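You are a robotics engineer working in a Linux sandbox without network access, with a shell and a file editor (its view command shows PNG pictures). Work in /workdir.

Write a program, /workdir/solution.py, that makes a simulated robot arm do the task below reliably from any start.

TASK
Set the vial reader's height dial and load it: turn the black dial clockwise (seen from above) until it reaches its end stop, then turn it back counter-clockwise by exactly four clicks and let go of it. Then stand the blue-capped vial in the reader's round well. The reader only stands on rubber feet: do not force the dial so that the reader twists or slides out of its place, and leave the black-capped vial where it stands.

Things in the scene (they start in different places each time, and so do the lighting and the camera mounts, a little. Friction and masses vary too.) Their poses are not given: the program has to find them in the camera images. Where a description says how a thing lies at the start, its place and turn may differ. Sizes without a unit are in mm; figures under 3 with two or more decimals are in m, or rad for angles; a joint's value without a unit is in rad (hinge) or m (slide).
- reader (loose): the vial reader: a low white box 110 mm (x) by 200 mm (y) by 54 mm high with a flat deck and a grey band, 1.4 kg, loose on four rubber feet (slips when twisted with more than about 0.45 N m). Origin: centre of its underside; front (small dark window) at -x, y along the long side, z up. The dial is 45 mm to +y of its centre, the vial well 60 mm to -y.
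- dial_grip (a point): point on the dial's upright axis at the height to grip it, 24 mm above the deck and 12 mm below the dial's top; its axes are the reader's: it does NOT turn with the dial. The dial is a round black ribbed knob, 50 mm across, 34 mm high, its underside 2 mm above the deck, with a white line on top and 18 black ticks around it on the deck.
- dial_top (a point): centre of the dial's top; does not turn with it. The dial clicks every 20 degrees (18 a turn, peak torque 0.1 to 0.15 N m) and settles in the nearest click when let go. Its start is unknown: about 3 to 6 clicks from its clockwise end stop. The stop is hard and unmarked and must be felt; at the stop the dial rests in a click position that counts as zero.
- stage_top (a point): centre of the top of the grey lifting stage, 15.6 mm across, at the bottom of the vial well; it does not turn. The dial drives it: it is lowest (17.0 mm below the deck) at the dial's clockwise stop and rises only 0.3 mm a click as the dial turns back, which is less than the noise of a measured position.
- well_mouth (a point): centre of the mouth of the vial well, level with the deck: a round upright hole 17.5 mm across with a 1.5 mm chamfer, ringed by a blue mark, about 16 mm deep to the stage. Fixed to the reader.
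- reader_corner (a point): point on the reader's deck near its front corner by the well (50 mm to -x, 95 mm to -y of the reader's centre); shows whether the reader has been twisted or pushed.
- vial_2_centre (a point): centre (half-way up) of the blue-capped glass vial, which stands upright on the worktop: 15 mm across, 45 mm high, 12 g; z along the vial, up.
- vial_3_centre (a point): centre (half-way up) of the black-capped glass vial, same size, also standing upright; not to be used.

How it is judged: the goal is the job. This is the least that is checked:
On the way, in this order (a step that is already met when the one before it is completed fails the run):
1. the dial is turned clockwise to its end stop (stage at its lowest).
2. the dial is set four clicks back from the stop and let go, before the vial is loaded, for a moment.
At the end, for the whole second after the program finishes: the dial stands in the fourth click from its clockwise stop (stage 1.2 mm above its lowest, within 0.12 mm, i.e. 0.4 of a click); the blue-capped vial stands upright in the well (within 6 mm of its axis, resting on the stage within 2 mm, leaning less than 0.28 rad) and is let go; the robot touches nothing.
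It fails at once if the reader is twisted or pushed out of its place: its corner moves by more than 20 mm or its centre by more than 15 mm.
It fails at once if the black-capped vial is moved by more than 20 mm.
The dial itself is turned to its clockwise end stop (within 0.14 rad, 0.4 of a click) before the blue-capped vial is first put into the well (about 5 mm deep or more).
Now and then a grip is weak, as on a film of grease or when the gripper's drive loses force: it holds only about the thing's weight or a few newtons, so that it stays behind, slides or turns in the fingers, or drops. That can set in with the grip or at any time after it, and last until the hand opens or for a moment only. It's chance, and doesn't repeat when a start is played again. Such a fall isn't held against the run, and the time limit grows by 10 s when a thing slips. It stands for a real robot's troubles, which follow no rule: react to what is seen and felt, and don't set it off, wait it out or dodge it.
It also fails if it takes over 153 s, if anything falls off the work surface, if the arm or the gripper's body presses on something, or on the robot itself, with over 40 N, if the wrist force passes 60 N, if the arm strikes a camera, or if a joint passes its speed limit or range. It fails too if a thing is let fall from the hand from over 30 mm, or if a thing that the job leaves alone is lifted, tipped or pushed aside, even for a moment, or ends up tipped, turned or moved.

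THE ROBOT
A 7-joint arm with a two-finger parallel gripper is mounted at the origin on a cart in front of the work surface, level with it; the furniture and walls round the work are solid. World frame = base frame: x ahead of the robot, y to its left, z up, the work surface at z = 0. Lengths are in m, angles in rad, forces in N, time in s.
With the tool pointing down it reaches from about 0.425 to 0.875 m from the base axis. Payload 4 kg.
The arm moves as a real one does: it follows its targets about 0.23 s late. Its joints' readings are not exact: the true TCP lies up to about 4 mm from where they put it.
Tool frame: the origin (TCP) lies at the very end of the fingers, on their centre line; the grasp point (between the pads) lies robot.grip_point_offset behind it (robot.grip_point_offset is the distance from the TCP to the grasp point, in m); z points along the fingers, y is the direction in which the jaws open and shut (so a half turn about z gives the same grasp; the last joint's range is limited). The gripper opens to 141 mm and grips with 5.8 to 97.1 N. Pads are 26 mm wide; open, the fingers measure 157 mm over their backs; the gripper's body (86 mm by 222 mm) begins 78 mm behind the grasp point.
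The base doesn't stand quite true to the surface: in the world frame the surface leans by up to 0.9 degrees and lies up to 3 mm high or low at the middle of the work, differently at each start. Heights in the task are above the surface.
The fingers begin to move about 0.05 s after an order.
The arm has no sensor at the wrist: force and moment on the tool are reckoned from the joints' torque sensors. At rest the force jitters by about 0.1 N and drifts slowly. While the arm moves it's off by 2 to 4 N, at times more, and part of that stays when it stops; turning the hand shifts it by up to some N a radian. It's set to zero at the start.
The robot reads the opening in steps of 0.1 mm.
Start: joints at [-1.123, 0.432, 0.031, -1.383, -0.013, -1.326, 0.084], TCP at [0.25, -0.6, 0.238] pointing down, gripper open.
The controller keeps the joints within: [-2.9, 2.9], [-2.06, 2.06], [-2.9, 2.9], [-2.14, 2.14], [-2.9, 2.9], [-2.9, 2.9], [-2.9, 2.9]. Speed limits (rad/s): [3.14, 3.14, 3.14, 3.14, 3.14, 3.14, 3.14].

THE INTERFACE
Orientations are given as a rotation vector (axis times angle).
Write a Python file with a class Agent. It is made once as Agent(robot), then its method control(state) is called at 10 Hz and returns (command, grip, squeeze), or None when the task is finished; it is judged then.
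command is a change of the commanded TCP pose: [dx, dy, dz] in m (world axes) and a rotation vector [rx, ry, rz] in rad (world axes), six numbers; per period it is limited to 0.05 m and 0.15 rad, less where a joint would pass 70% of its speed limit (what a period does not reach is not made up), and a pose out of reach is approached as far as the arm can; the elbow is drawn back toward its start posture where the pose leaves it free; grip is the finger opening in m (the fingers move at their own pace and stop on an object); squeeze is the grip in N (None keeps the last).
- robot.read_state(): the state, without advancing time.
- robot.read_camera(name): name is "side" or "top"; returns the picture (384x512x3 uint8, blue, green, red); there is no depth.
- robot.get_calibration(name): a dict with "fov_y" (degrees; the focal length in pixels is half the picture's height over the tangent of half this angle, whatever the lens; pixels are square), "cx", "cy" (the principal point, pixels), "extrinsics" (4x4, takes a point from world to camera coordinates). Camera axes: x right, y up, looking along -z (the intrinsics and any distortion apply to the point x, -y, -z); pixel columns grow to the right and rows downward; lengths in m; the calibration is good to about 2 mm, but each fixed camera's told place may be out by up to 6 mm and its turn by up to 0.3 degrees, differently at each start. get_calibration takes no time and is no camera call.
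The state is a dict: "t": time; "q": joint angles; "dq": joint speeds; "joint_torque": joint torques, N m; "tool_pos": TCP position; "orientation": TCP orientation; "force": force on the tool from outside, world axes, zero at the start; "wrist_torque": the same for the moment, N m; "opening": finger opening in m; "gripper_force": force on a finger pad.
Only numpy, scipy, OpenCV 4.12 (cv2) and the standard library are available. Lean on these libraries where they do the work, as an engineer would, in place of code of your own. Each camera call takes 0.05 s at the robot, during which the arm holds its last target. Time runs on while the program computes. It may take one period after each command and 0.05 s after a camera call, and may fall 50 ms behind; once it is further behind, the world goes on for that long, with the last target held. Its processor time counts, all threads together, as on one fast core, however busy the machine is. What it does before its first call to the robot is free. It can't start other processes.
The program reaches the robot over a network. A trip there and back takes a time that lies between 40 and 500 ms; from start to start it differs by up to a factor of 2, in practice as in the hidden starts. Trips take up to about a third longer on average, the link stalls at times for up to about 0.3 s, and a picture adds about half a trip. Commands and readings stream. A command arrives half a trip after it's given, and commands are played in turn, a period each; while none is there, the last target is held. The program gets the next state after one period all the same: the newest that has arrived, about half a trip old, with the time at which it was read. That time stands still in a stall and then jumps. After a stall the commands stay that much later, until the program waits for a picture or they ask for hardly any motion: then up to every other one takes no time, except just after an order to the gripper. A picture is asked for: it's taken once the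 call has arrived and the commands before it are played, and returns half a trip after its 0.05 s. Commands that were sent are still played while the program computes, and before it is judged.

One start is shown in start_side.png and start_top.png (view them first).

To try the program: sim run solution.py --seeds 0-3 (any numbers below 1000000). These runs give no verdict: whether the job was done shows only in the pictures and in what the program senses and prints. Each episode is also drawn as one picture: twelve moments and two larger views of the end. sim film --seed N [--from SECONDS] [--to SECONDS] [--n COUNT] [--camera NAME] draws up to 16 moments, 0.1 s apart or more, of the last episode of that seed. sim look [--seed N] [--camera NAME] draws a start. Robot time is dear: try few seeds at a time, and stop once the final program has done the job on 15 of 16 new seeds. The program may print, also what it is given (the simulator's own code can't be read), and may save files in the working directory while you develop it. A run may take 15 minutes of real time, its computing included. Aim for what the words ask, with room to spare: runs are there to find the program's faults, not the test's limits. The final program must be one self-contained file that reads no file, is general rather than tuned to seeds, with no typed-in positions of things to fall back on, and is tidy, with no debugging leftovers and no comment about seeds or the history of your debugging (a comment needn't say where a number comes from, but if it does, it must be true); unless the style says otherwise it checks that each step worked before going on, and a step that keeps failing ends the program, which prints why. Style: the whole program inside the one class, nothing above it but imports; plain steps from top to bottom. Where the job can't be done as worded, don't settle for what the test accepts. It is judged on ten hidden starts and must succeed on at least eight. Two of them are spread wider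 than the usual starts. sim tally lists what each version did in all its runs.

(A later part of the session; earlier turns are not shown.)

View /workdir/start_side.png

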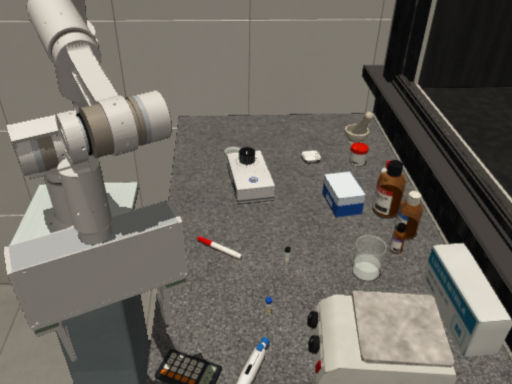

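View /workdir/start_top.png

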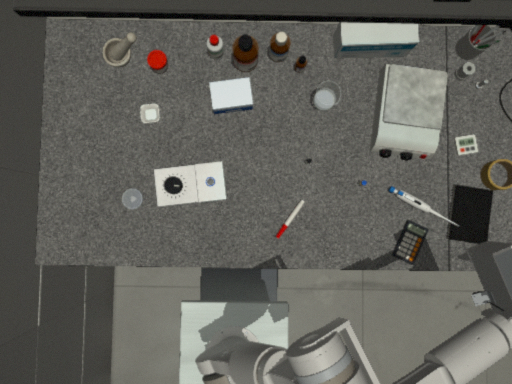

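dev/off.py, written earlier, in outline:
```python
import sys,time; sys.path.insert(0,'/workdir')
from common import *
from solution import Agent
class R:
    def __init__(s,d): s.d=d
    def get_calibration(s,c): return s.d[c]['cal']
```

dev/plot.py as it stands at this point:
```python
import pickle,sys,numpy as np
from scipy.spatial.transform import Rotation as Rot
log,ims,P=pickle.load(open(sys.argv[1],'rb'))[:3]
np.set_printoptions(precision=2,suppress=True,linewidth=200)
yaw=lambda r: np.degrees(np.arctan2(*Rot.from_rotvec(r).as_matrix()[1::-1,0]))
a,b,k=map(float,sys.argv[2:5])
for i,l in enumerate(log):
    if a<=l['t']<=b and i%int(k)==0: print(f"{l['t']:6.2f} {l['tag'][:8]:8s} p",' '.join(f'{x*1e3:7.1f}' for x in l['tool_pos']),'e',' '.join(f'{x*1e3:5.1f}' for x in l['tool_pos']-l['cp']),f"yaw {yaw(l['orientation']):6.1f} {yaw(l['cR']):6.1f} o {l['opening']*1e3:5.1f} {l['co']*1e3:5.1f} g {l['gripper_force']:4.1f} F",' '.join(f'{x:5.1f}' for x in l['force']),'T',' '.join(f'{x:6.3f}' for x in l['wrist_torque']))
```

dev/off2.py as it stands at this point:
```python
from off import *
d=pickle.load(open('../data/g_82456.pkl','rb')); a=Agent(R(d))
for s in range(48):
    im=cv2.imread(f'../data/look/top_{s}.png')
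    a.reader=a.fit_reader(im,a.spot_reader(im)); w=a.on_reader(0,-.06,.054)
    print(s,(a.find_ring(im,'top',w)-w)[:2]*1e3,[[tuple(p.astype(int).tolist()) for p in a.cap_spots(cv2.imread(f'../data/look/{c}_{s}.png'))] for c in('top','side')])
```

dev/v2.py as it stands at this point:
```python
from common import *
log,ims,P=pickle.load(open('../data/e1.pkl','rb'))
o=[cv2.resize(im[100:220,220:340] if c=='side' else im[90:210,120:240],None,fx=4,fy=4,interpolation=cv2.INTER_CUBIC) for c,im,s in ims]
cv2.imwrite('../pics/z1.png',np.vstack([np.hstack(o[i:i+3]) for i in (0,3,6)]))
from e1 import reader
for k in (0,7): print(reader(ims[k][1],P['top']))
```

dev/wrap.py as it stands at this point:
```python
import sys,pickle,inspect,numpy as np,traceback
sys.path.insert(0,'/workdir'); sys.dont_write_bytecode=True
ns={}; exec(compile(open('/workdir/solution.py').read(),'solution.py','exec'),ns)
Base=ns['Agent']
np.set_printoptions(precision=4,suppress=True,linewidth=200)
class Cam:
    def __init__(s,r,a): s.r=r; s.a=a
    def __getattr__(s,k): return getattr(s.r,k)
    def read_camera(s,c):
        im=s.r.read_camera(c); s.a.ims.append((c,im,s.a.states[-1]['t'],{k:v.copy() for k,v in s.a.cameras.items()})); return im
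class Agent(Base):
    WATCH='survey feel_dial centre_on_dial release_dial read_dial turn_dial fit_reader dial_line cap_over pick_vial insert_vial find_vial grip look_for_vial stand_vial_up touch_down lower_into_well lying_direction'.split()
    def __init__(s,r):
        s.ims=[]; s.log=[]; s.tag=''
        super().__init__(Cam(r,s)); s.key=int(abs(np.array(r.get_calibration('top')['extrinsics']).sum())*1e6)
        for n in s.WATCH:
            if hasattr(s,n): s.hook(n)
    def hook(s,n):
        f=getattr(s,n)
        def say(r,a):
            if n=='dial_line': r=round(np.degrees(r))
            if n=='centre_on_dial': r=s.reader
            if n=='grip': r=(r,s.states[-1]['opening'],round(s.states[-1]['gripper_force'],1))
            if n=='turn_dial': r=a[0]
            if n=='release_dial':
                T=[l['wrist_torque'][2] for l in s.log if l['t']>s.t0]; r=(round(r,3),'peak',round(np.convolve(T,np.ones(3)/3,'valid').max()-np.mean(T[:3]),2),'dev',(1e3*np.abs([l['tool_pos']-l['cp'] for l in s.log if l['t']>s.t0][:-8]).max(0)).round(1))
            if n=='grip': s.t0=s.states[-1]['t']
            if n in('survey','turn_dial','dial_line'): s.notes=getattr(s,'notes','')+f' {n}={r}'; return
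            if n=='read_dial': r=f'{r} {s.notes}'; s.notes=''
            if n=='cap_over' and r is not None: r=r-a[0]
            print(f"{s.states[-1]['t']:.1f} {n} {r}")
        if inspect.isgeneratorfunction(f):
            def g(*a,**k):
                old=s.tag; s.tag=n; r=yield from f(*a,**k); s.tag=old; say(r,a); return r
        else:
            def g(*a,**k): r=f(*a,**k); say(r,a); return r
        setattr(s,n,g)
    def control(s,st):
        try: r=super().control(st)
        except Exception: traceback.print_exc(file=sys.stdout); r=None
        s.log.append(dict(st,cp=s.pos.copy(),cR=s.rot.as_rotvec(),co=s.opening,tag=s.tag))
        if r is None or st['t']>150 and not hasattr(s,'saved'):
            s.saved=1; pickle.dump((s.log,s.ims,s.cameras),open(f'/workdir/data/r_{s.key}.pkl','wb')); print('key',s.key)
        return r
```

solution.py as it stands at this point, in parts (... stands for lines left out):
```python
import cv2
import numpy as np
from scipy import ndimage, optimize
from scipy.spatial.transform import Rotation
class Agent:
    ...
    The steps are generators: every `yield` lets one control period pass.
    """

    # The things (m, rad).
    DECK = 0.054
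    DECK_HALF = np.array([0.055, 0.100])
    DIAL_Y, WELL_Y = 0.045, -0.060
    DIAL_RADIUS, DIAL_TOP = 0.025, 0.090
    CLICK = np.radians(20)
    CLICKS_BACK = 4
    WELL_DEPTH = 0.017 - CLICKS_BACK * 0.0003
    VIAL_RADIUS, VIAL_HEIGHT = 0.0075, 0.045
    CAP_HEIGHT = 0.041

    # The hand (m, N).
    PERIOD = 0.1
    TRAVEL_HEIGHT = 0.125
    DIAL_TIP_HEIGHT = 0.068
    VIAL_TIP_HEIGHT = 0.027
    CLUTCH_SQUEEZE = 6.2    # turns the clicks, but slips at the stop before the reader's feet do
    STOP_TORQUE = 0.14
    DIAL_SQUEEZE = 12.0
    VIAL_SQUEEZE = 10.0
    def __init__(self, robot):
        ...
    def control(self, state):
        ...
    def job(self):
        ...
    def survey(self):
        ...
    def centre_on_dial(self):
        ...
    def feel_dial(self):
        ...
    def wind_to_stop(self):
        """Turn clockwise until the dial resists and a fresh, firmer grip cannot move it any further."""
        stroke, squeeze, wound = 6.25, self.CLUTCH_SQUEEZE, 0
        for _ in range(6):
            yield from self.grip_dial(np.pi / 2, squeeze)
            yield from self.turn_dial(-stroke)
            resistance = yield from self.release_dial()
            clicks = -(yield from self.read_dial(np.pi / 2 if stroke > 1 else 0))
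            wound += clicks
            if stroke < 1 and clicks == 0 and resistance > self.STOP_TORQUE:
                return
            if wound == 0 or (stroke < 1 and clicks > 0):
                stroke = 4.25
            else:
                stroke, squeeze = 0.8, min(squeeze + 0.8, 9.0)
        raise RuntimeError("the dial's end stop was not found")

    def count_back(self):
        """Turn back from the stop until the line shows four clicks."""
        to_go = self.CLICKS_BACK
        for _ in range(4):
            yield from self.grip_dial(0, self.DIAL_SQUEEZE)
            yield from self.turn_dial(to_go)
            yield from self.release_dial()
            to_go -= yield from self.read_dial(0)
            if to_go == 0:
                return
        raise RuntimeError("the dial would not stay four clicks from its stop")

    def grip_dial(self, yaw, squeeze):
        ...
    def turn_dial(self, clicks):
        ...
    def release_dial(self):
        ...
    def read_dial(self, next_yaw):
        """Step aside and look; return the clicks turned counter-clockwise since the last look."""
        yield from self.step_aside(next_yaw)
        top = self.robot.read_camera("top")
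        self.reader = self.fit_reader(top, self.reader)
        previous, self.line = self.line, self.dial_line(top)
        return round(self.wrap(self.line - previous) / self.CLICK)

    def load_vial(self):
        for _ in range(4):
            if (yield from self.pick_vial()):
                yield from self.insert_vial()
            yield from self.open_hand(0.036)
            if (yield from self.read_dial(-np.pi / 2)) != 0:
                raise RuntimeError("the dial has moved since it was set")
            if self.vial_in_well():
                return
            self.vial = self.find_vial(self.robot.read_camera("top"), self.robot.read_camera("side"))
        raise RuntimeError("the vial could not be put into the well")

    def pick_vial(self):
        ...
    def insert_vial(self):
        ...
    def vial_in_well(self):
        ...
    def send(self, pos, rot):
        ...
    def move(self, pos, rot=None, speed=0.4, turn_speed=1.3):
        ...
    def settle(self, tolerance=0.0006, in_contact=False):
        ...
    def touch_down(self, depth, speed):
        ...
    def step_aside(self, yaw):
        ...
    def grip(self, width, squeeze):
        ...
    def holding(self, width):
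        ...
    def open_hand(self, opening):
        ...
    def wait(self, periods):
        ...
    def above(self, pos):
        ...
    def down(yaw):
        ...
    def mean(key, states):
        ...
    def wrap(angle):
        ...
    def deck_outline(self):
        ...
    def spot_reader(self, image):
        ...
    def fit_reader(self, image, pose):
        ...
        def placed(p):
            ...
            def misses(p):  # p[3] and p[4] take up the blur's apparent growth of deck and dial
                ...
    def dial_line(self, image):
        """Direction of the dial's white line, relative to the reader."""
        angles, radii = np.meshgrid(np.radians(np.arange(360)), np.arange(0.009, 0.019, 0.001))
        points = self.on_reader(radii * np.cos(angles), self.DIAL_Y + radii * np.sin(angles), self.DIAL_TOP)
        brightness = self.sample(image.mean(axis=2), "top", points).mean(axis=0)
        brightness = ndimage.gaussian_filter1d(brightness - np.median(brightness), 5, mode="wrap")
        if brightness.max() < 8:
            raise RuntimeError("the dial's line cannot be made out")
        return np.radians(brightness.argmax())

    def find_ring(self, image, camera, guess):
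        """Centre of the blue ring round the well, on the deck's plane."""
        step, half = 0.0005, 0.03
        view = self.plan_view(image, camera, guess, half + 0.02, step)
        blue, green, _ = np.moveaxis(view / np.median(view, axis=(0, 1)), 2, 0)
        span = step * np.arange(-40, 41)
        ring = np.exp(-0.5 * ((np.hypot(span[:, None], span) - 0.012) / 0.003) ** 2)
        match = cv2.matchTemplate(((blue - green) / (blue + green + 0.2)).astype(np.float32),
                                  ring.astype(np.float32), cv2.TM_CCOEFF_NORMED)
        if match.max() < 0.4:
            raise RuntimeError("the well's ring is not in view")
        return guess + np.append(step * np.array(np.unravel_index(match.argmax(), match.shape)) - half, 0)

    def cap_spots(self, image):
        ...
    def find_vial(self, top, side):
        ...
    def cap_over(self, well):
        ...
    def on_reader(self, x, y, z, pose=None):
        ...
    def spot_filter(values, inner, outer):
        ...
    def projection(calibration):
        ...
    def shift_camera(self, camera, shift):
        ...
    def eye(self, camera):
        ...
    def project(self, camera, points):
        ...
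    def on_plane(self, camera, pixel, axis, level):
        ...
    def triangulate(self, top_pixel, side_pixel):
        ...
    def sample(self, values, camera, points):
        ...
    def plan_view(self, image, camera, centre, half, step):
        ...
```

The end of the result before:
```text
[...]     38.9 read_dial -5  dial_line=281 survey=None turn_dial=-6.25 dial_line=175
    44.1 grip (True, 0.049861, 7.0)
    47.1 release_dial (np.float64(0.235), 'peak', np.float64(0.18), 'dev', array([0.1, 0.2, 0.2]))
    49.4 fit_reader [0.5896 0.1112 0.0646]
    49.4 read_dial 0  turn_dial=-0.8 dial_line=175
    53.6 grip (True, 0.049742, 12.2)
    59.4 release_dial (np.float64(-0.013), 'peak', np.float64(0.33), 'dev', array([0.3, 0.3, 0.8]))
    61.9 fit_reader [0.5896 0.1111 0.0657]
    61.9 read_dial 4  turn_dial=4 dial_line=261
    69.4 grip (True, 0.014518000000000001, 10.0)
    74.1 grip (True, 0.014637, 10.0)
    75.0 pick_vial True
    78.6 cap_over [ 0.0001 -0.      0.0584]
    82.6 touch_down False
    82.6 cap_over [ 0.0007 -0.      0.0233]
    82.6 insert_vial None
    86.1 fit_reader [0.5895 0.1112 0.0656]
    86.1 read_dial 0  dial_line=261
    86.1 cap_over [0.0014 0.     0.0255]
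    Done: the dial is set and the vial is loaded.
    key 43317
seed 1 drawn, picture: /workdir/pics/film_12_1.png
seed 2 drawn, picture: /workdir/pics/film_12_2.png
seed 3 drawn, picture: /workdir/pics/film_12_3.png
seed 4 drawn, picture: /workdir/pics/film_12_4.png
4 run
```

```bash
cd /workdir/dev; cat > v5.py <<'E'
from off import *
d=pickle.load(open('../data/g_82456.pkl','rb')); a=Agent(R(d)); rows=[]
for k in sys.argv[1:]:
    log,ims,P=pickle.load(open(f'../data/r_{k}.pkl','rb')); a.cameras=P; row=[]; a.reader=None
    for c,im,t,_ in ims:
        if c!='top': continue
        a.reader=a.fit_reader(im,a.spot_reader(im) if a.reader is None else a.reader)
        u,v=np.meshgrid(np.linspace(.04,-.04,320),np.linspace(.04,-.04,320))
        pts=a.on_reader(v,.045+u,.09); o=(a.sample(im,'top',pts).clip(0,255)/255)**.6*255; o=o.astype('u1').copy()
        l=a.dial_line(im); cv2.circle(o,(160,160),100,(0,0,255),1); cv2.circle(o,(160,160),2,(0,0,255),-1)
        cv2.line(o,(int(160-90*np.sin(l)),int(160-90*np.cos(l))),(int(160-150*np.sin(l)),int(160-150*np.cos(l))),(0,255,0),1)
        cv2.putText(o,f'{np.degrees(l):.0f}',(5,20),0,.7,(0,0,255),2); row.append(o)
    rows.append(np.hstack(row[:5]))
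cv2.imwrite('../pics/z1.png',np.vstack(rows))
E
python3 v5.py 87116 1095 51528 43317 82456
```

View /workdir/pics/z1.png

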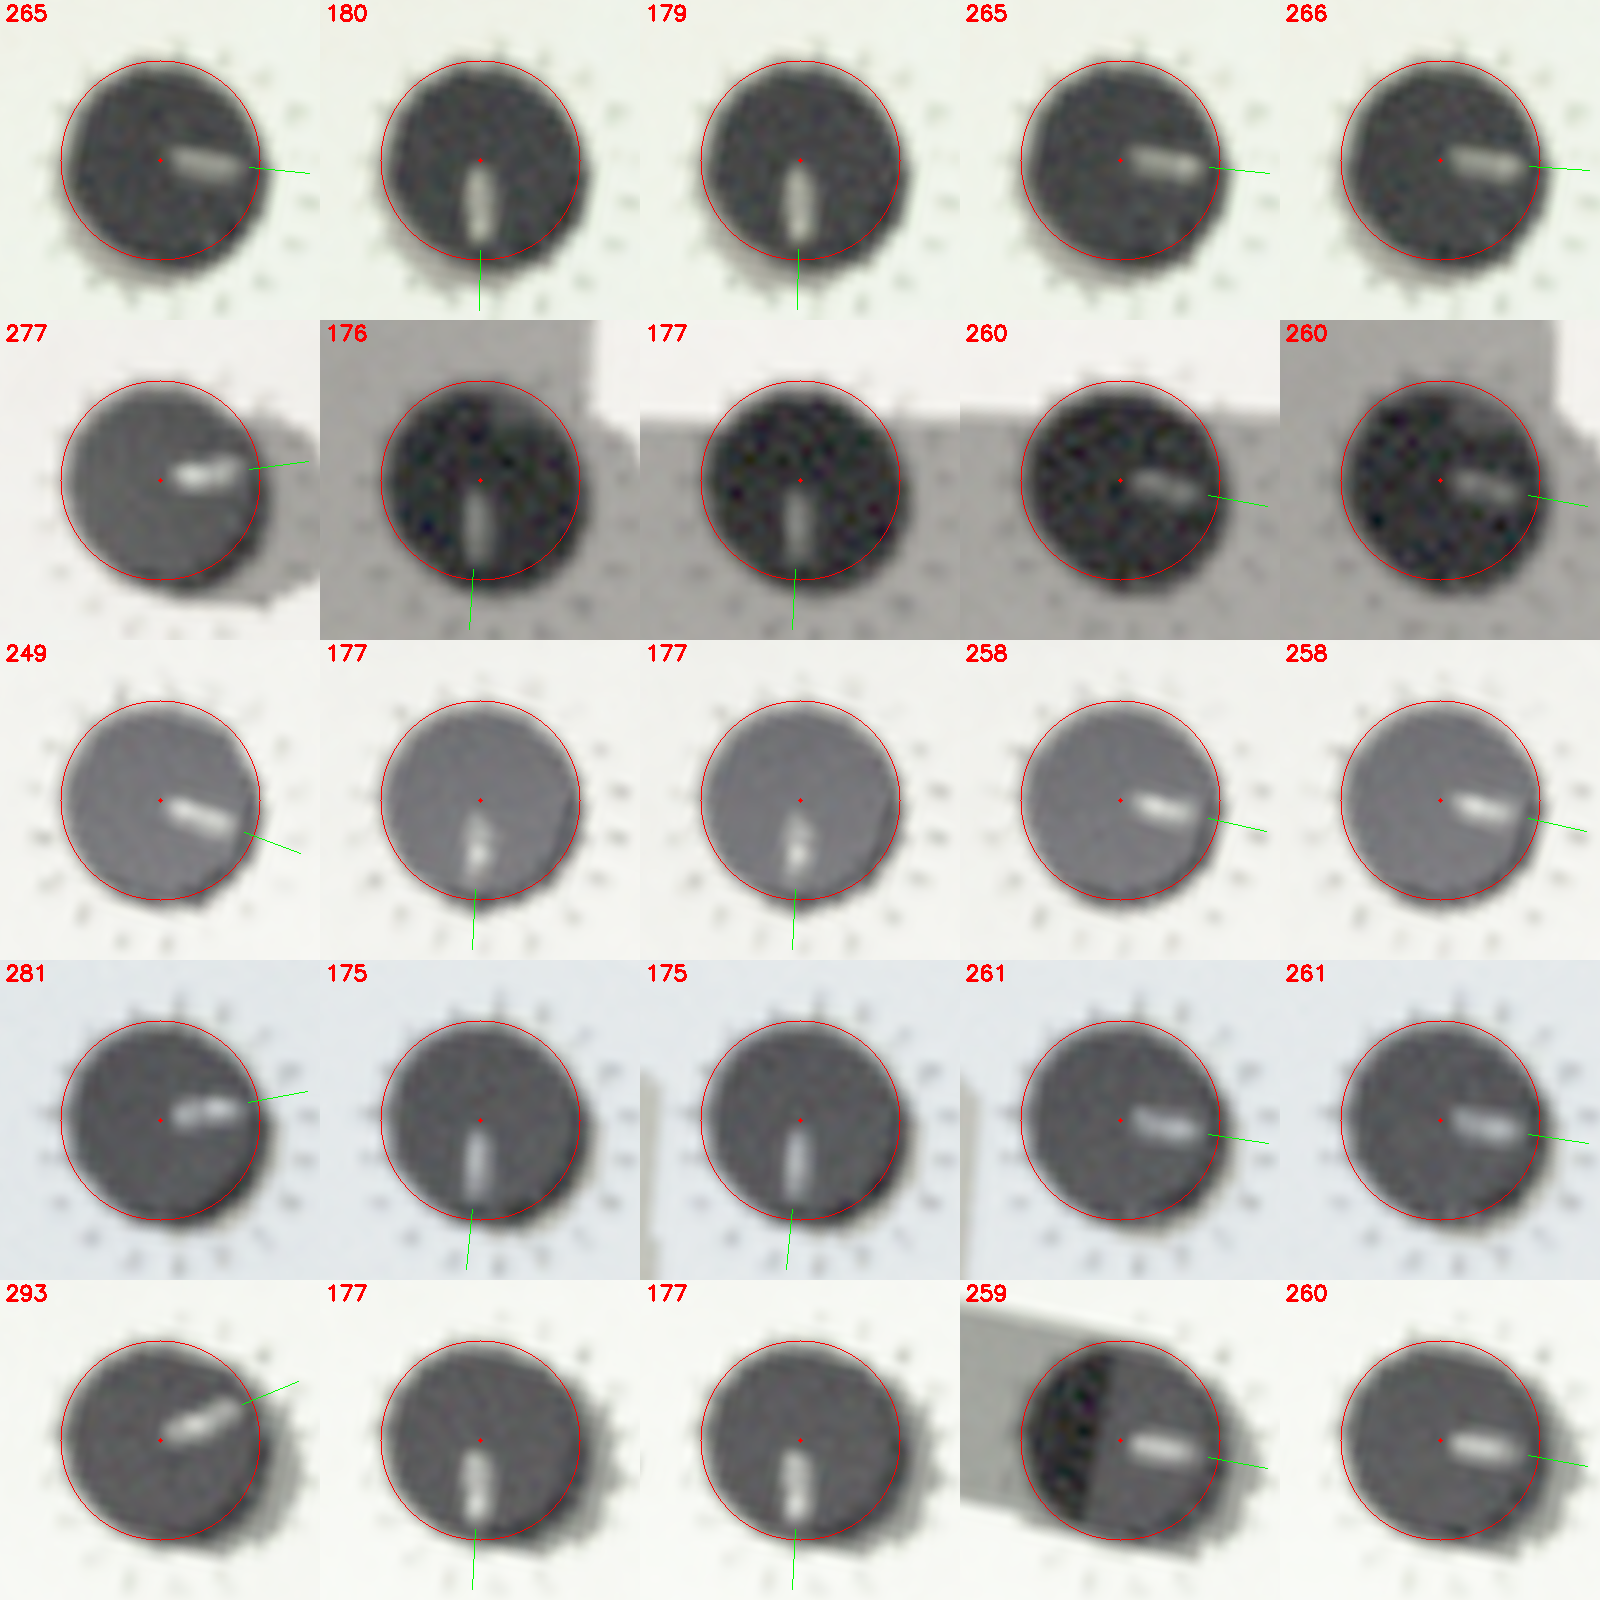

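```bash
cd /workdir/dev; cat > v6.py <<'E'
from off import *
from scipy import ndimage
d=pickle.load(open('../data/g_82456.pkl','rb')); a=Agent(R(d))
def line(im,r0,r1,log,dz=0):
    an,ra=np.meshgrid(np.radians(np.arange(360)),np.arange(r0,r1,.001))
    v=a.sample(im.mean(2),'top',a.on_reader(ra*np.cos(an),.045+ra*np.sin(an),.09+dz))
    if log: v=np.log(v.clip(0)+30)
    v=ndimage.white_tophat(ndimage.gaussian_filter1d(v,2,mode='wrap'),(1,61),mode='wrap').mean(0)
    v=ndimage.gaussian_filter1d(v,8,mode='wrap'); k=v.argmax()
    return k,round(float(v[k]),2),round(float(np.roll(v,-k)[40:-40].max()),2)
for f in glob.glob('../data/r_*'):
    log,ims,P=pickle.load(open(f,'rb')); a.cameras=P; a.reader=None; o=[]
    for c,im,t,_ in ims:
        if c!='top': continue
        a.reader=a.fit_reader(im,a.spot_reader(im) if a.reader is None else a.reader)
        o.append([line(im,*p) for p in[(.009,.019,1),(.013,.020,1),(.012,.019,0),(.012,.019,1,-.002)]])
    if len(o)<4: continue
    A=np.array(o); print(f[10:16],A[1,:,0],A[3,:,0]-A[2,:,0],A[:,1,1],A[:,1,2])
E
python3 v6.py; cd ..; python3 dev/plot.py data/r_1095.pkl 49.5 56 2
```

```text
43317. [176. 177. 176. 175.] [85. 85. 85. 87.] [0.59 0.43 0.44 0.5  0.53] [0.03 0.04 0.04 0.05 0.05]
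82456. [177. 178. 178. 176.] [82. 82. 82. 84.] [0.56 0.66 0.67 0.49 0.52] [0.04 0.04 0.04 0.08 0.05]
1095.p [177. 178. 177. 176.] [82. 80. 81. 83.] [0.56 0.53 0.49 0.5  0.52] [0.03 0.26 0.11 0.09 0.32]
51528. [178. 177. 178. 177.] [80. 81. 80. 82.] [0.4  0.36 0.35 0.35 0.35] [0.02 0.02 0.02 0.02 0.02]
87116. [180. 181. 180. 179.] [85. 84. 84. 86.] [0.55 0.69 0.72 0.61 0.64] [0.06 0.06 0.05 0.06 0.07]
 49.67 grip     p   621.7   141.3    66.6 e   0.4   0.1  -1.4 yaw   -0.0    0.0 o  57.8  42.0 g  0.0 F  -0.2   2.3  -0.8 T -0.026 -0.030 -0.045
 49.88 grip     p   621.9   141.3    67.6 e   0.6   0.1  -0.4 yaw   -0.0    0.0 o  51.8  39.0 g  0.0 F  -0.2   2.9  -1.0 T -0.029 -0.037 -0.042
 50.08 turn_dia p   621.8   141.1    67.8 e   0.5  -0.1  -0.1 yaw    0.1    4.3 o  49.7  39.0 g 12.0 F   0.8   2.2  -2.4 T -0.008 -0.285 -0.042
 50.26 turn_dia p   621.8   141.2    67.8 e   0.5  -0.1  -0.1 yaw    0.1    8.6 o  49.7  39.0 g 12.0 F   1.6   2.2  -3.4 T -0.007 -0.440 -0.035
 50.48 turn_dia p   621.8   141.2    67.9 e   0.5  -0.0  -0.0 yaw    0.1   13.0 o  49.7  39.0 g 12.0 F   2.6   2.2  -4.4 T  0.001 -0.639 -0.031
 50.67 turn_dia p   621.6   141.2    67.9 e   0.3  -0.0   0.0 yaw    2.4   17.3 o  49.7  39.0 g 12.0 F   3.7   1.8  -5.6 T  0.154 -0.765  0.012
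 50.88 turn_dia p   621.2   141.2    67.9 e  -0.1  -0.0   0.1 yaw    6.3   21.6 o  49.7  39.0 g 12.0 F   3.0   3.4  -5.1 T  0.113 -0.747 -0.035
 51.08 turn_dia p   621.0   141.2    67.9 e  -0.3   0.0   0.1 yaw   10.7   25.9 o  49.7  39.0 g 12.0 F   2.7   3.5  -4.6 T -0.003 -0.903 -0.198
 51.28 turn_dia p   620.8   141.3    67.9 e  -0.4   0.1   0.2 yaw   15.5   30.3 o  49.7  39.0 g 12.0 F   3.6   3.1  -6.3 T  0.195 -0.920  0.037
 51.48 turn_dia p   620.7   141.3    67.9 e  -0.6   0.1   0.2 yaw   19.7   34.6 o  49.7  39.0 g 12.0 F   4.5   2.0  -4.2 T  0.045 -0.922  0.081
 51.68 turn_dia p   620.3   141.3    67.9 e  -1.0   0.1   0.3 yaw   23.7   38.9 o  49.7  39.0 g 12.0 F   1.3   2.7  -4.4 T  0.094 -0.771 -0.146
 51.88 turn_dia p   620.2   141.4    67.9 e  -1.0   0.2   0.3 yaw   28.1   43.2 o  49.7  39.0 g 12.0 F   1.3   4.2  -4.0 T  0.073 -0.652  0.052
 52.06 turn_dia p   620.2   141.4    68.0 e  -1.1   0.2   0.4 yaw   31.9   47.6 o  49.7  39.0 g 12.0 F   2.5   4.1  -3.3 T  0.070 -0.665  0.108
 52.27 turn_dia p   620.2   141.5    68.0 e  -1.1   0.3   0.4 yaw   37.0   51.9 o  49.7  39.0 g 12.0 F   2.5   3.0  -3.6 T  0.149 -0.575  0.151
 52.48 turn_dia p   620.2   141.5    68.0 e  -1.1   0.3   0.5 yaw   40.8   56.2 o  49.7  39.0 g 12.0 F   1.0   3.3  -3.0 T  0.080 -0.684 -0.006
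 52.67 turn_dia p   620.2   141.5    68.0 e  -1.1   0.3   0.5 yaw   45.1   60.5 o  49.7  39.0 g 12.0 F   0.7   3.0  -3.8 T  0.082 -0.698 -0.176
 52.85 turn_dia p   620.1   141.5    68.0 e  -1.1   0.3   0.6 yaw   48.9   64.9 o  49.7  39.0 g 12.0 F  -0.1   2.5  -3.6 T  0.205 -0.615 -0.114
 53.08 turn_dia p   620.1   141.6    68.0 e  -1.2   0.4   0.7 yaw   54.3   69.2 o  49.7  39.0 g 12.0 F  -0.2   3.1  -2.7 T  0.154 -0.536  0.043
 53.27 turn_dia p   620.0   141.6    68.0 e  -1.2   0.4   0.7 yaw   58.6   73.5 o  49.7  39.0 g 12.0 F  -0.4   3.4  -3.7 T  0.166 -0.518  0.078
 53.48 turn_dia p   620.0   141.6    68.0 e  -1.2   0.4   0.7 yaw   62.6   77.8 o  49.7  39.0 g 12.0 F  -0.2   3.4  -4.3 T  0.184 -0.555 -0.012
 53.67 release_ p   620.1   141.6    68.0 e  -1.2   0.4   0.8 yaw   66.8   80.0 o  49.7  39.0 g 12.0 F  -1.9   4.5  -1.8 T  0.042 -0.707 -0.034
 53.88 release_ p   620.0   141.7    68.0 e  -1.3   0.5   0.8 yaw   71.2   80.0 o  49.7  39.0 g 12.0 F  -1.7   3.4  -1.1 T  0.076 -0.565  0.100
 54.07 release_ p   620.0   141.7    68.1 e  -1.3   0.5   0.8 yaw   75.7   80.0 o  49.7  39.0 g 12.0 F  -2.5   2.7  -1.5 T  0.133 -0.557  0.043
 54.24 release_ p   619.9   141.7    68.0 e  -1.3   0.5   0.8 yaw   78.7   80.0 o  49.7  39.0 g 12.0 F  -3.6   3.3  -1.0 T  0.149 -0.185  0.144
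 54.48 release_ p   619.9   141.7    68.0 e  -1.3   0.5   0.8 yaw   79.7   80.0 o  49.7  39.0 g 12.0 F  -3.6   3.6   0.1 T  0.393  0.023  0.062
 54.66 release_ p   619.9   141.6    68.1 e  -1.3   0.4   0.8 yaw   79.8   80.0 o  49.7  80.0 g 12.0 F  -2.7   4.4  -2.2 T  0.567 -0.170  0.062
 54.86 release_ p   620.0   141.6    68.0 e  -1.3   0.4   0.8 yaw   80.0   80.0 o  49.7  80.0 g 12.0 F  -4.6   4.7  -0.4 T  0.661  0.151  0.040
 55.08 release_ p   620.4   140.0    67.7 e  -0.8  -1.2   0.5 yaw   80.0   80.0 o  53.7  80.0 g  0.0 F  -3.5   1.7  -0.8 T -0.018 -0.128  0.044
 55.28 release_ p   622.2   137.5    67.4 e   0.9  -3.7   0.2 yaw   79.7   80.0 o  78.1  80.0 g  0.0 F  -3.6   2.9   0.3 T -0.108 -0.214  0.155
 55.48 release_ p   621.6   140.6    67.3 e   0.3  -0.6   0.0 yaw   80.0   80.0 o  80.0  80.0 g  0.0 F  -2.9   1.5  -0.4 T -0.026 -0.150  0.034
 55.67 read_dia p   621.7   142.9    67.3 e   0.5   1.7 -20.3 yaw   80.1   80.0 o  80.0  80.0 g  0.0 F  -2.2   1.9  -0.9 T -0.041 -0.071  0.092
 55.88 read_dia p   622.2   142.0    67.3 e   0.9   0.8 -51.7 yaw   80.0   80.0 o  80.0  80.0 g  0.0 F  -2.1   2.1   0.5 T -0.058 -0.163  0.098
```

```bash
cd /workdir; python3 - <<'E'
s=open('solution.py').read()
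def between(a,b,new):
    global s
    i=s.index(a); j=s.index(b,i); s=s[:i]+new+s[j:]
between('        angles, radii = np.meshgrid','    def find_ring','''        angles, radii = np.meshgrid(np.radians(np.arange(360)), np.arange(0.010, 0.0195, 0.001))
        points = self.on_reader(radii * np.cos(angles), self.DIAL_Y + radii * np.sin(angles), self.LINE_HEIGHT)
        lightness = np.log(self.sample(image.mean(axis=2), "top", points).clip(0) + 30)
        lightness = ndimage.gaussian_filter1d(lightness, 2, mode="wrap")
        ridge = ndimage.white_tophat(lightness, (1, 55), mode="wrap").mean(axis=0)    # ignores shadow edges
        ridge = ndimage.gaussian_filter1d(ridge, 8, mode="wrap")
        if ridge.max() < 0.1:
            raise RuntimeError("the dial's line cannot be made out")
        return np.radians(ridge.argmax())

''')
s=s.replace("    DIAL_RADIUS, DIAL_TOP = 0.025, 0.090\n","    DIAL_RADIUS, DIAL_TOP = 0.025, 0.090\n    LINE_HEIGHT = 0.092     # the level at which the dial's white line is read\n")
s=s.replace("return round(self.wrap(self.line - previous) / self.CLICK)","return self.wrap(self.line - previous) / self.CLICK")
s=s.replace("clicks = -(yield from self.read_dial(np.pi / 2 if stroke > 1 else 0))","clicks = -round((yield from self.read_dial(np.pi / 2 if stroke > 1 else 0)))")
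s=s.replace('''        for _ in range(4):
            yield from self.grip_dial(0, self.DIAL_SQUEEZE)''','''        for tolerance in (0.33, 0.38, 0.4, 0.4):
            yield from self.grip_dial(0, self.DIAL_SQUEEZE)''')
s=s.replace("if to_go == 0:","if abs(to_go) < tolerance:")
s=s.replace("if (yield from self.read_dial(-np.pi / 2)) != 0:","if abs((yield from self.read_dial(-np.pi / 2))) > 0.5:")
open('solution.py','w').write(s)
E
sed -i "s/r=f'{r} {s.notes}'/r=f'{r:.2f} {s.notes}'/; s/r=(round(r,3),'peak',round(np.convolve(T,np.ones(3)\/3,'valid').max()-np.mean(T\[:3\]),2),/r=(round(float(r),3),'peak',round(float(np.convolve(T,np.ones(3)\/3,'valid').max()-np.mean(T[:3])),2),/" dev/wrap.py
sim run dev/wrap.py --seeds 14,20,38,7 || sim run dev/wrap.py --seeds 14
```

```text
seed 14: ran (86.0 s, 0.09 s of it while the program computed)
  peaks (forces smoothed over 0.04 s; joint_speed as a share of its limit): {'wrist_N': 16.71, 'joint_speed': 0.49}
  printed:
    0.0 fit_reader [ 0.4619 -0.0172  0.4361]
    0.0 find_vial [ 0.5334 -0.3335  0.    ]
    14.3 feel_dial [0.4429 0.0189 0.068 ]
    24.2 feel_dial [0.4429 0.0189 0.068 ]
    24.2 centre_on_dial [ 0.4619 -0.0218  0.4361]
    25.3 grip (True, 0.049861, 6.2)
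    33.1 release_dial (0.232, 'peak', 0.35, 'dev', array([1.3, 0.8, 0.8]))
    36.5 fit_reader [ 0.4618 -0.0219  0.4363]
    36.5 read_dial -5.20  dial_line=280 survey=None turn_dial=-6.25 dial_line=176
    40.8 grip (True, 0.049861, 7.0)
    43.8 release_dial (0.177, 'peak', 0.26, 'dev', array([1.1, 4.2, 0.3]))
    46.1 fit_reader [ 0.4619 -0.0219  0.4361]
    46.1 read_dial 0.00  turn_dial=-0.8 dial_line=176
    50.3 grip (True, 0.049742, 12.0)
    56.1 release_dial (0.04, 'peak', 0.09, 'dev', array([0.3, 0.3, 0.4]))
    58.6 fit_reader [ 0.4619 -0.0219  0.4362]
    58.6 read_dial 4.10  turn_dial=4 dial_line=258
    66.1 grip (True, 0.014518000000000001, 10.0)
    71.2 grip (True, 0.014518000000000001, 10.0)
    72.2 pick_vial True
    75.7 cap_over [-0.0006 -0.      0.0585]
    79.7 touch_down False
    79.7 cap_over [-0.0004 -0.      0.0244]
    79.7 insert_vial None
    83.0 fit_reader [ 0.4619 -0.0219  0.4367]
    83.0 read_dial 0.00  dial_line=258
    83.0 cap_over [-0.0003  0.      0.0255]
    Done: the dial is set and the vial is loaded.
    key 65923
seed 20: ran (87.19 s, 0.07 s of it while the program computed)
  peaks (forces smoothed over 0.04 s; joint_speed as a share of its limit): {'wrist_N': 7.75, 'joint_speed': 0.46}
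  printed:
    0.0 fit_reader [ 0.5573  0.0573 -0.1549]
    0.0 find_vial [ 0.5218 -0.4222  0.    ]
    13.8 feel_dial [0.5643 0.109  0.068 ]
    23.7 feel_dial [0.5646 0.109  0.068 ]
    23.7 centre_on_dial [ 0.5576  0.0646 -0.1549]
    25.1 grip (True, 0.049861, 6.2)
    32.9 release_dial (0.35, 'peak', 1.43, 'dev', array([0.6, 0.3, 0.7]))
    36.3 fit_reader [ 0.5576  0.0645 -0.1594]
    36.3 read_dial -4.40  dial_line=265 survey=None turn_dial=-6.25 dial_line=177
    40.7 grip (True, 0.049861, 7.0)
    43.5 release_dial (0.236, 'peak', 0.28, 'dev', array([0.1, 0.1, 0.1]))
    45.8 fit_reader [ 0.5576  0.0645 -0.1588]
    45.8 read_dial 0.00  turn_dial=-0.8 dial_line=177
    50.0 grip (True, 0.049742, 12.0)
    55.8 release_dial (0.048, 'peak', 0.0, 'dev', array([0.2, 0.1, 0.8]))
    58.3 fit_reader [ 0.5576  0.0644 -0.1593]
    58.3 read_dial 4.05  turn_dial=4 dial_line=258
    66.2 grip (True, 0.014637, 9.9)
    71.4 grip (True, 0.014518000000000001, 10.0)
    72.4 pick_vial True
    76.8 cap_over [-0.0004 -0.      0.061 ]
    81.0 touch_down False
    81.0 cap_over [ 0.0006 -0.      0.0243]
    81.0 insert_vial None
    84.3 fit_reader [ 0.5576  0.0644 -0.159 ]
    84.3 read_dial 0.00  dial_line=258
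    84.3 cap_over [ 0.0004 -0.      0.025 ]
    Done: the dial is set and the vial is loaded.
    key 89087
seed 38: ran (88.78 s, 0.06 s of it while the program computed)
  peaks (forces smoothed over 0.04 s; joint_speed as a share of its limit): {'wrist_N': 9.88, 'joint_speed': 0.45}
  printed:
    0.0 fit_reader [0.5619 0.0979 0.0663]
    0.0 find_vial [ 0.4439 -0.4299  0.    ]
    15.0 feel_dial [0.5589 0.14   0.068 ]
    23.3 feel_dial [0.5531 0.14   0.068 ]
    23.3 centre_on_dial [0.5561 0.0951 0.0663]
    25.7 grip (True, 0.049861, 6.2)
    33.5 release_dial (0.038, 'peak', 0.07, 'dev', array([0.3, 0.3, 1.1]))
    36.9 fit_reader [0.5562 0.0951 0.0666]
    36.9 read_dial -5.85  dial_line=297 survey=None turn_dial=-6.25 dial_line=180
    41.1 grip (True, 0.049861, 7.0)
    43.9 release_dial (0.259, 'peak', 0.44, 'dev', array([0.2, 0.3, 0.2]))
    46.3 fit_reader [0.5562 0.0951 0.0662]
    46.3 read_dial 0.05  turn_dial=-0.8 dial_line=181
    50.4 grip (True, 0.049742, 12.0)
    56.4 release_dial (-0.24, 'peak', 0.57, 'dev', array([0.1, 0.2, 0.8]))
    58.9 fit_reader [0.5561 0.0952 0.0667]
    58.9 read_dial 4.00  turn_dial=4 dial_line=261
    67.4 grip (True, 0.014637, 9.9)
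    72.6 grip (True, 0.014637, 9.9)
    73.5 pick_vial True
    78.4 cap_over [-0.001  -0.      0.0634]
    82.7 touch_down True
    82.7 cap_over [ 0.001  -0.      0.0258]
    82.7 insert_vial None
    86.0 fit_reader [0.5561 0.0951 0.0666]
    86.0 read_dial -0.05  dial_line=260
    86.0 cap_over [ 0.0003 -0.      0.0266]
    Done: the dial is set and the vial is loaded.
    key 83153
seed 7: ran (91.54 s, 0.08 s of it while the program computed)
  peaks (forces smoothed over 0.04 s; joint_speed as a share of its limit): {'wrist_N': 9.67, 'joint_speed': 0.45}
  printed:
    0.0 fit_reader [0.5653 0.1106 0.1033]
    0.0 find_vial [ 0.5419 -0.447   0.    ]
    16.0 feel_dial [0.5606 0.1552 0.068 ]
    24.9 feel_dial [0.5569 0.1552 0.068 ]
    24.9 centre_on_dial [0.5615 0.1104 0.1033]
    27.3 grip (True, 0.049861, 6.2)
    35.3 release_dial (0.16, 'peak', 0.14, 'dev', array([1.6, 0.3, 1.3]))
    38.8 fit_reader [0.5615 0.1105 0.104 ]
    38.8 read_dial -4.05  dial_line=261 survey=None turn_dial=-6.25 dial_line=180
    43.3 grip (True, 0.049861, 7.0)
    46.4 release_dial (0.285, 'peak', 0.28, 'dev', array([0.2, 0.3, 0.2]))
    48.6 fit_reader [0.5614 0.1104 0.1039]
    48.6 read_dial 0.00  turn_dial=-0.8 dial_line=180
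    53.2 grip (True, 0.049742, 12.0)
    59.2 release_dial (-0.103, 'peak', 0.17, 'dev', array([0.2, 0.1, 0.7]))
    61.6 fit_reader [0.5615 0.1104 0.1039]
    61.6 read_dial 4.05  turn_dial=4 dial_line=261
    70.3 grip (True, 0.014399, 10.0)
    75.8 grip (True, 0.014280000000000001, 10.0)
    76.8 pick_vial True
    81.6 cap_over [ 0.0004 -0.      0.0494]
    85.0 touch_down False
    85.0 cap_over [ 0.0011 -0.      0.0249]
    85.0 insert_vial None
    88.4 fit_reader [0.5615 0.1104 0.1039]
    88.4 read_dial 0.00  dial_line=261
    88.4 cap_over [ 0.0014 -0.      0.025 ]
    Done: the dial is set and the vial is loaded.
    key 91111
seed 7 drawn, picture: /workdir/pics/film_16_7.png
seed 14 drawn, picture: /workdir/pics/film_16_14.png
seed 20 drawn, picture: /workdir/pics/film_16_20.png
seed 38 drawn, picture: /workdir/pics/film_16_38.png
4 run
```

```bash
cd /workdir; cat > dev/drop0.py <<'E'
import sys; sys.path.insert(0,'/workdir/dev')
import wrap, numpy as np
class Agent(wrap.Agent):
    def job(s):
        s.survey()
        yield from s.move(s.above(s.vial)+[0,0,.03],s.down(0)); yield from s.settle()
        yield from s.pick_vial()
        w=s.on_reader(0,s.WELL_Y,.1); k=s.key%3
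        g=s.move(w,speed=.2); fr=[.35,.6,.9][k]; d0=np.linalg.norm(s.pos-w)
        for _ in g:
            if np.linalg.norm(s.pos-w)<d0*(1-fr): s.opening=.02
            yield
        yield from s.step_aside(-np.pi/2)
        s.robot.read_camera('top'); s.robot.read_camera('side')
E
sim run dev/drop0.py --seeds 2,4,20,14 | grep -v "^    0.0"; cd dev; cat > v7.py <<'E'
from off import *
d=pickle.load(open('../data/g_82456.pkl','rb')); a=Agent(R(d)); rows=[]
for k in sys.argv[1:]:
    log,ims,P=pickle.load(open(f'../data/r_{k}.pkl','rb')); a.cameras=P
    top,side=ims[-2][1],ims[-1][1]
    for tp in a.cap_spots(top):
        print(k,tp,[(a.triangulate(tp,sp)) for sp in a.cap_spots(side) if a.triangulate(tp,sp)[1]<.02])
    tp=max(a.cap_spots(top),key=lambda p:p[1]); c=a.on_plane('top',tp,2,.0075)
    rows.append(np.hstack([a.plan_view(i,n,c,.08,.0004)[::-1,::-1] for i,n in((ims[0][1],'top'),(top,'top'),(side,'side'))]))
cv2.imwrite('../pics/z1.png',np.vstack(rows))
E
python3 v7.py 1095 43317 89087 65923
```

View /workdir/pics/z1.png

```text
seed 2: ran (23.07 s, 0.08 s of it while the program computed)
  peaks (forces smoothed over 0.04 s; joint_speed as a share of its limit): {'wrist_N': 2.29, 'joint_speed': 0.35}
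  printed:
    10.7 grip (True, 0.014280000000000001, 10.0)
    15.4 grip (True, 0.014637, 9.8)
    16.4 pick_vial True
    Done: the dial is set and the vial is loaded.
    key 1095
seed 4: ran (24.72 s, 0.09 s of it while the program computed)
  peaks (forces smoothed over 0.04 s; joint_speed as a share of its limit): {'wrist_N': 2.42, 'joint_speed': 0.34}
  printed:
    12.1 grip (True, 0.014518000000000001, 10.0)
    17.1 grip (True, 0.015113000000000001, 9.9)
    18.0 pick_vial True
    Done: the dial is set and the vial is loaded.
    key 43317
seed 20: ran (25.2 s, 0.07 s of it while the program computed)
  peaks (forces smoothed over 0.04 s; joint_speed as a share of its limit): {'wrist_N': 4.5, 'joint_speed': 0.35}
  printed:
    11.5 grip (True, 0.017493, 9.6)
    16.5 grip (True, 0.014637, 9.9)
    17.5 pick_vial True
    Done: the dial is set and the vial is loaded.
    key 89087
seed 14: ran (23.84 s, 0.07 s of it while the program computed)
  peaks (forces smoothed over 0.04 s; joint_speed as a share of its limit): {'wrist_N': 2.89, 'joint_speed': 0.35}
  printed:
    11.1 grip (True, 0.014637, 9.9)
    16.2 grip (True, 0.014518000000000001, 10.0)
    17.2 pick_vial True
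    Done: the dial is set and the vial is loaded.
    key 65923
seed 2 drawn, picture: /workdir/pics/film_20_2.png
seed 4 drawn, picture: /workdir/pics/film_20_4.png
seed 14 drawn, picture: /workdir/pics/film_20_14.png
seed 20 drawn, picture: /workdir/pics/film_20_20.png
4 run
1095 [243.3928 107.6058] []
1095 [217.3567 112.201 ] []
1095 [273.8303 150.8833] [(array([ 0.6006, -0.1109,  0.007 ]), np.float64(0.0009974709197018356))]
43317 [240.528  116.8485] []
43317 [213.6058 121.45  ] []
43317 [265.9308 196.16  ] [(array([ 0.4862, -0.092 ,  0.0093]), np.float64(0.0009234144731730469))]
89087 [237.6898 109.2917] []
89087 [213.8926 113.1628] []
89087 [250.1914 146.1941] [(array([ 0.616 , -0.063 ,  0.0106]), np.float64(9.932359833369986e-05))]
65923 [229.975  117.0323] []
65923 [287.9935 165.8264] [(array([ 0.5732, -0.1443,  0.0108]), np.float64(0.001763901592235024))]
[ WARN:0@0.590] global loadsave.cpp:1063 imwrite_ Unsupported depth image for selected encoder is fallbacked to CV_8U.
```

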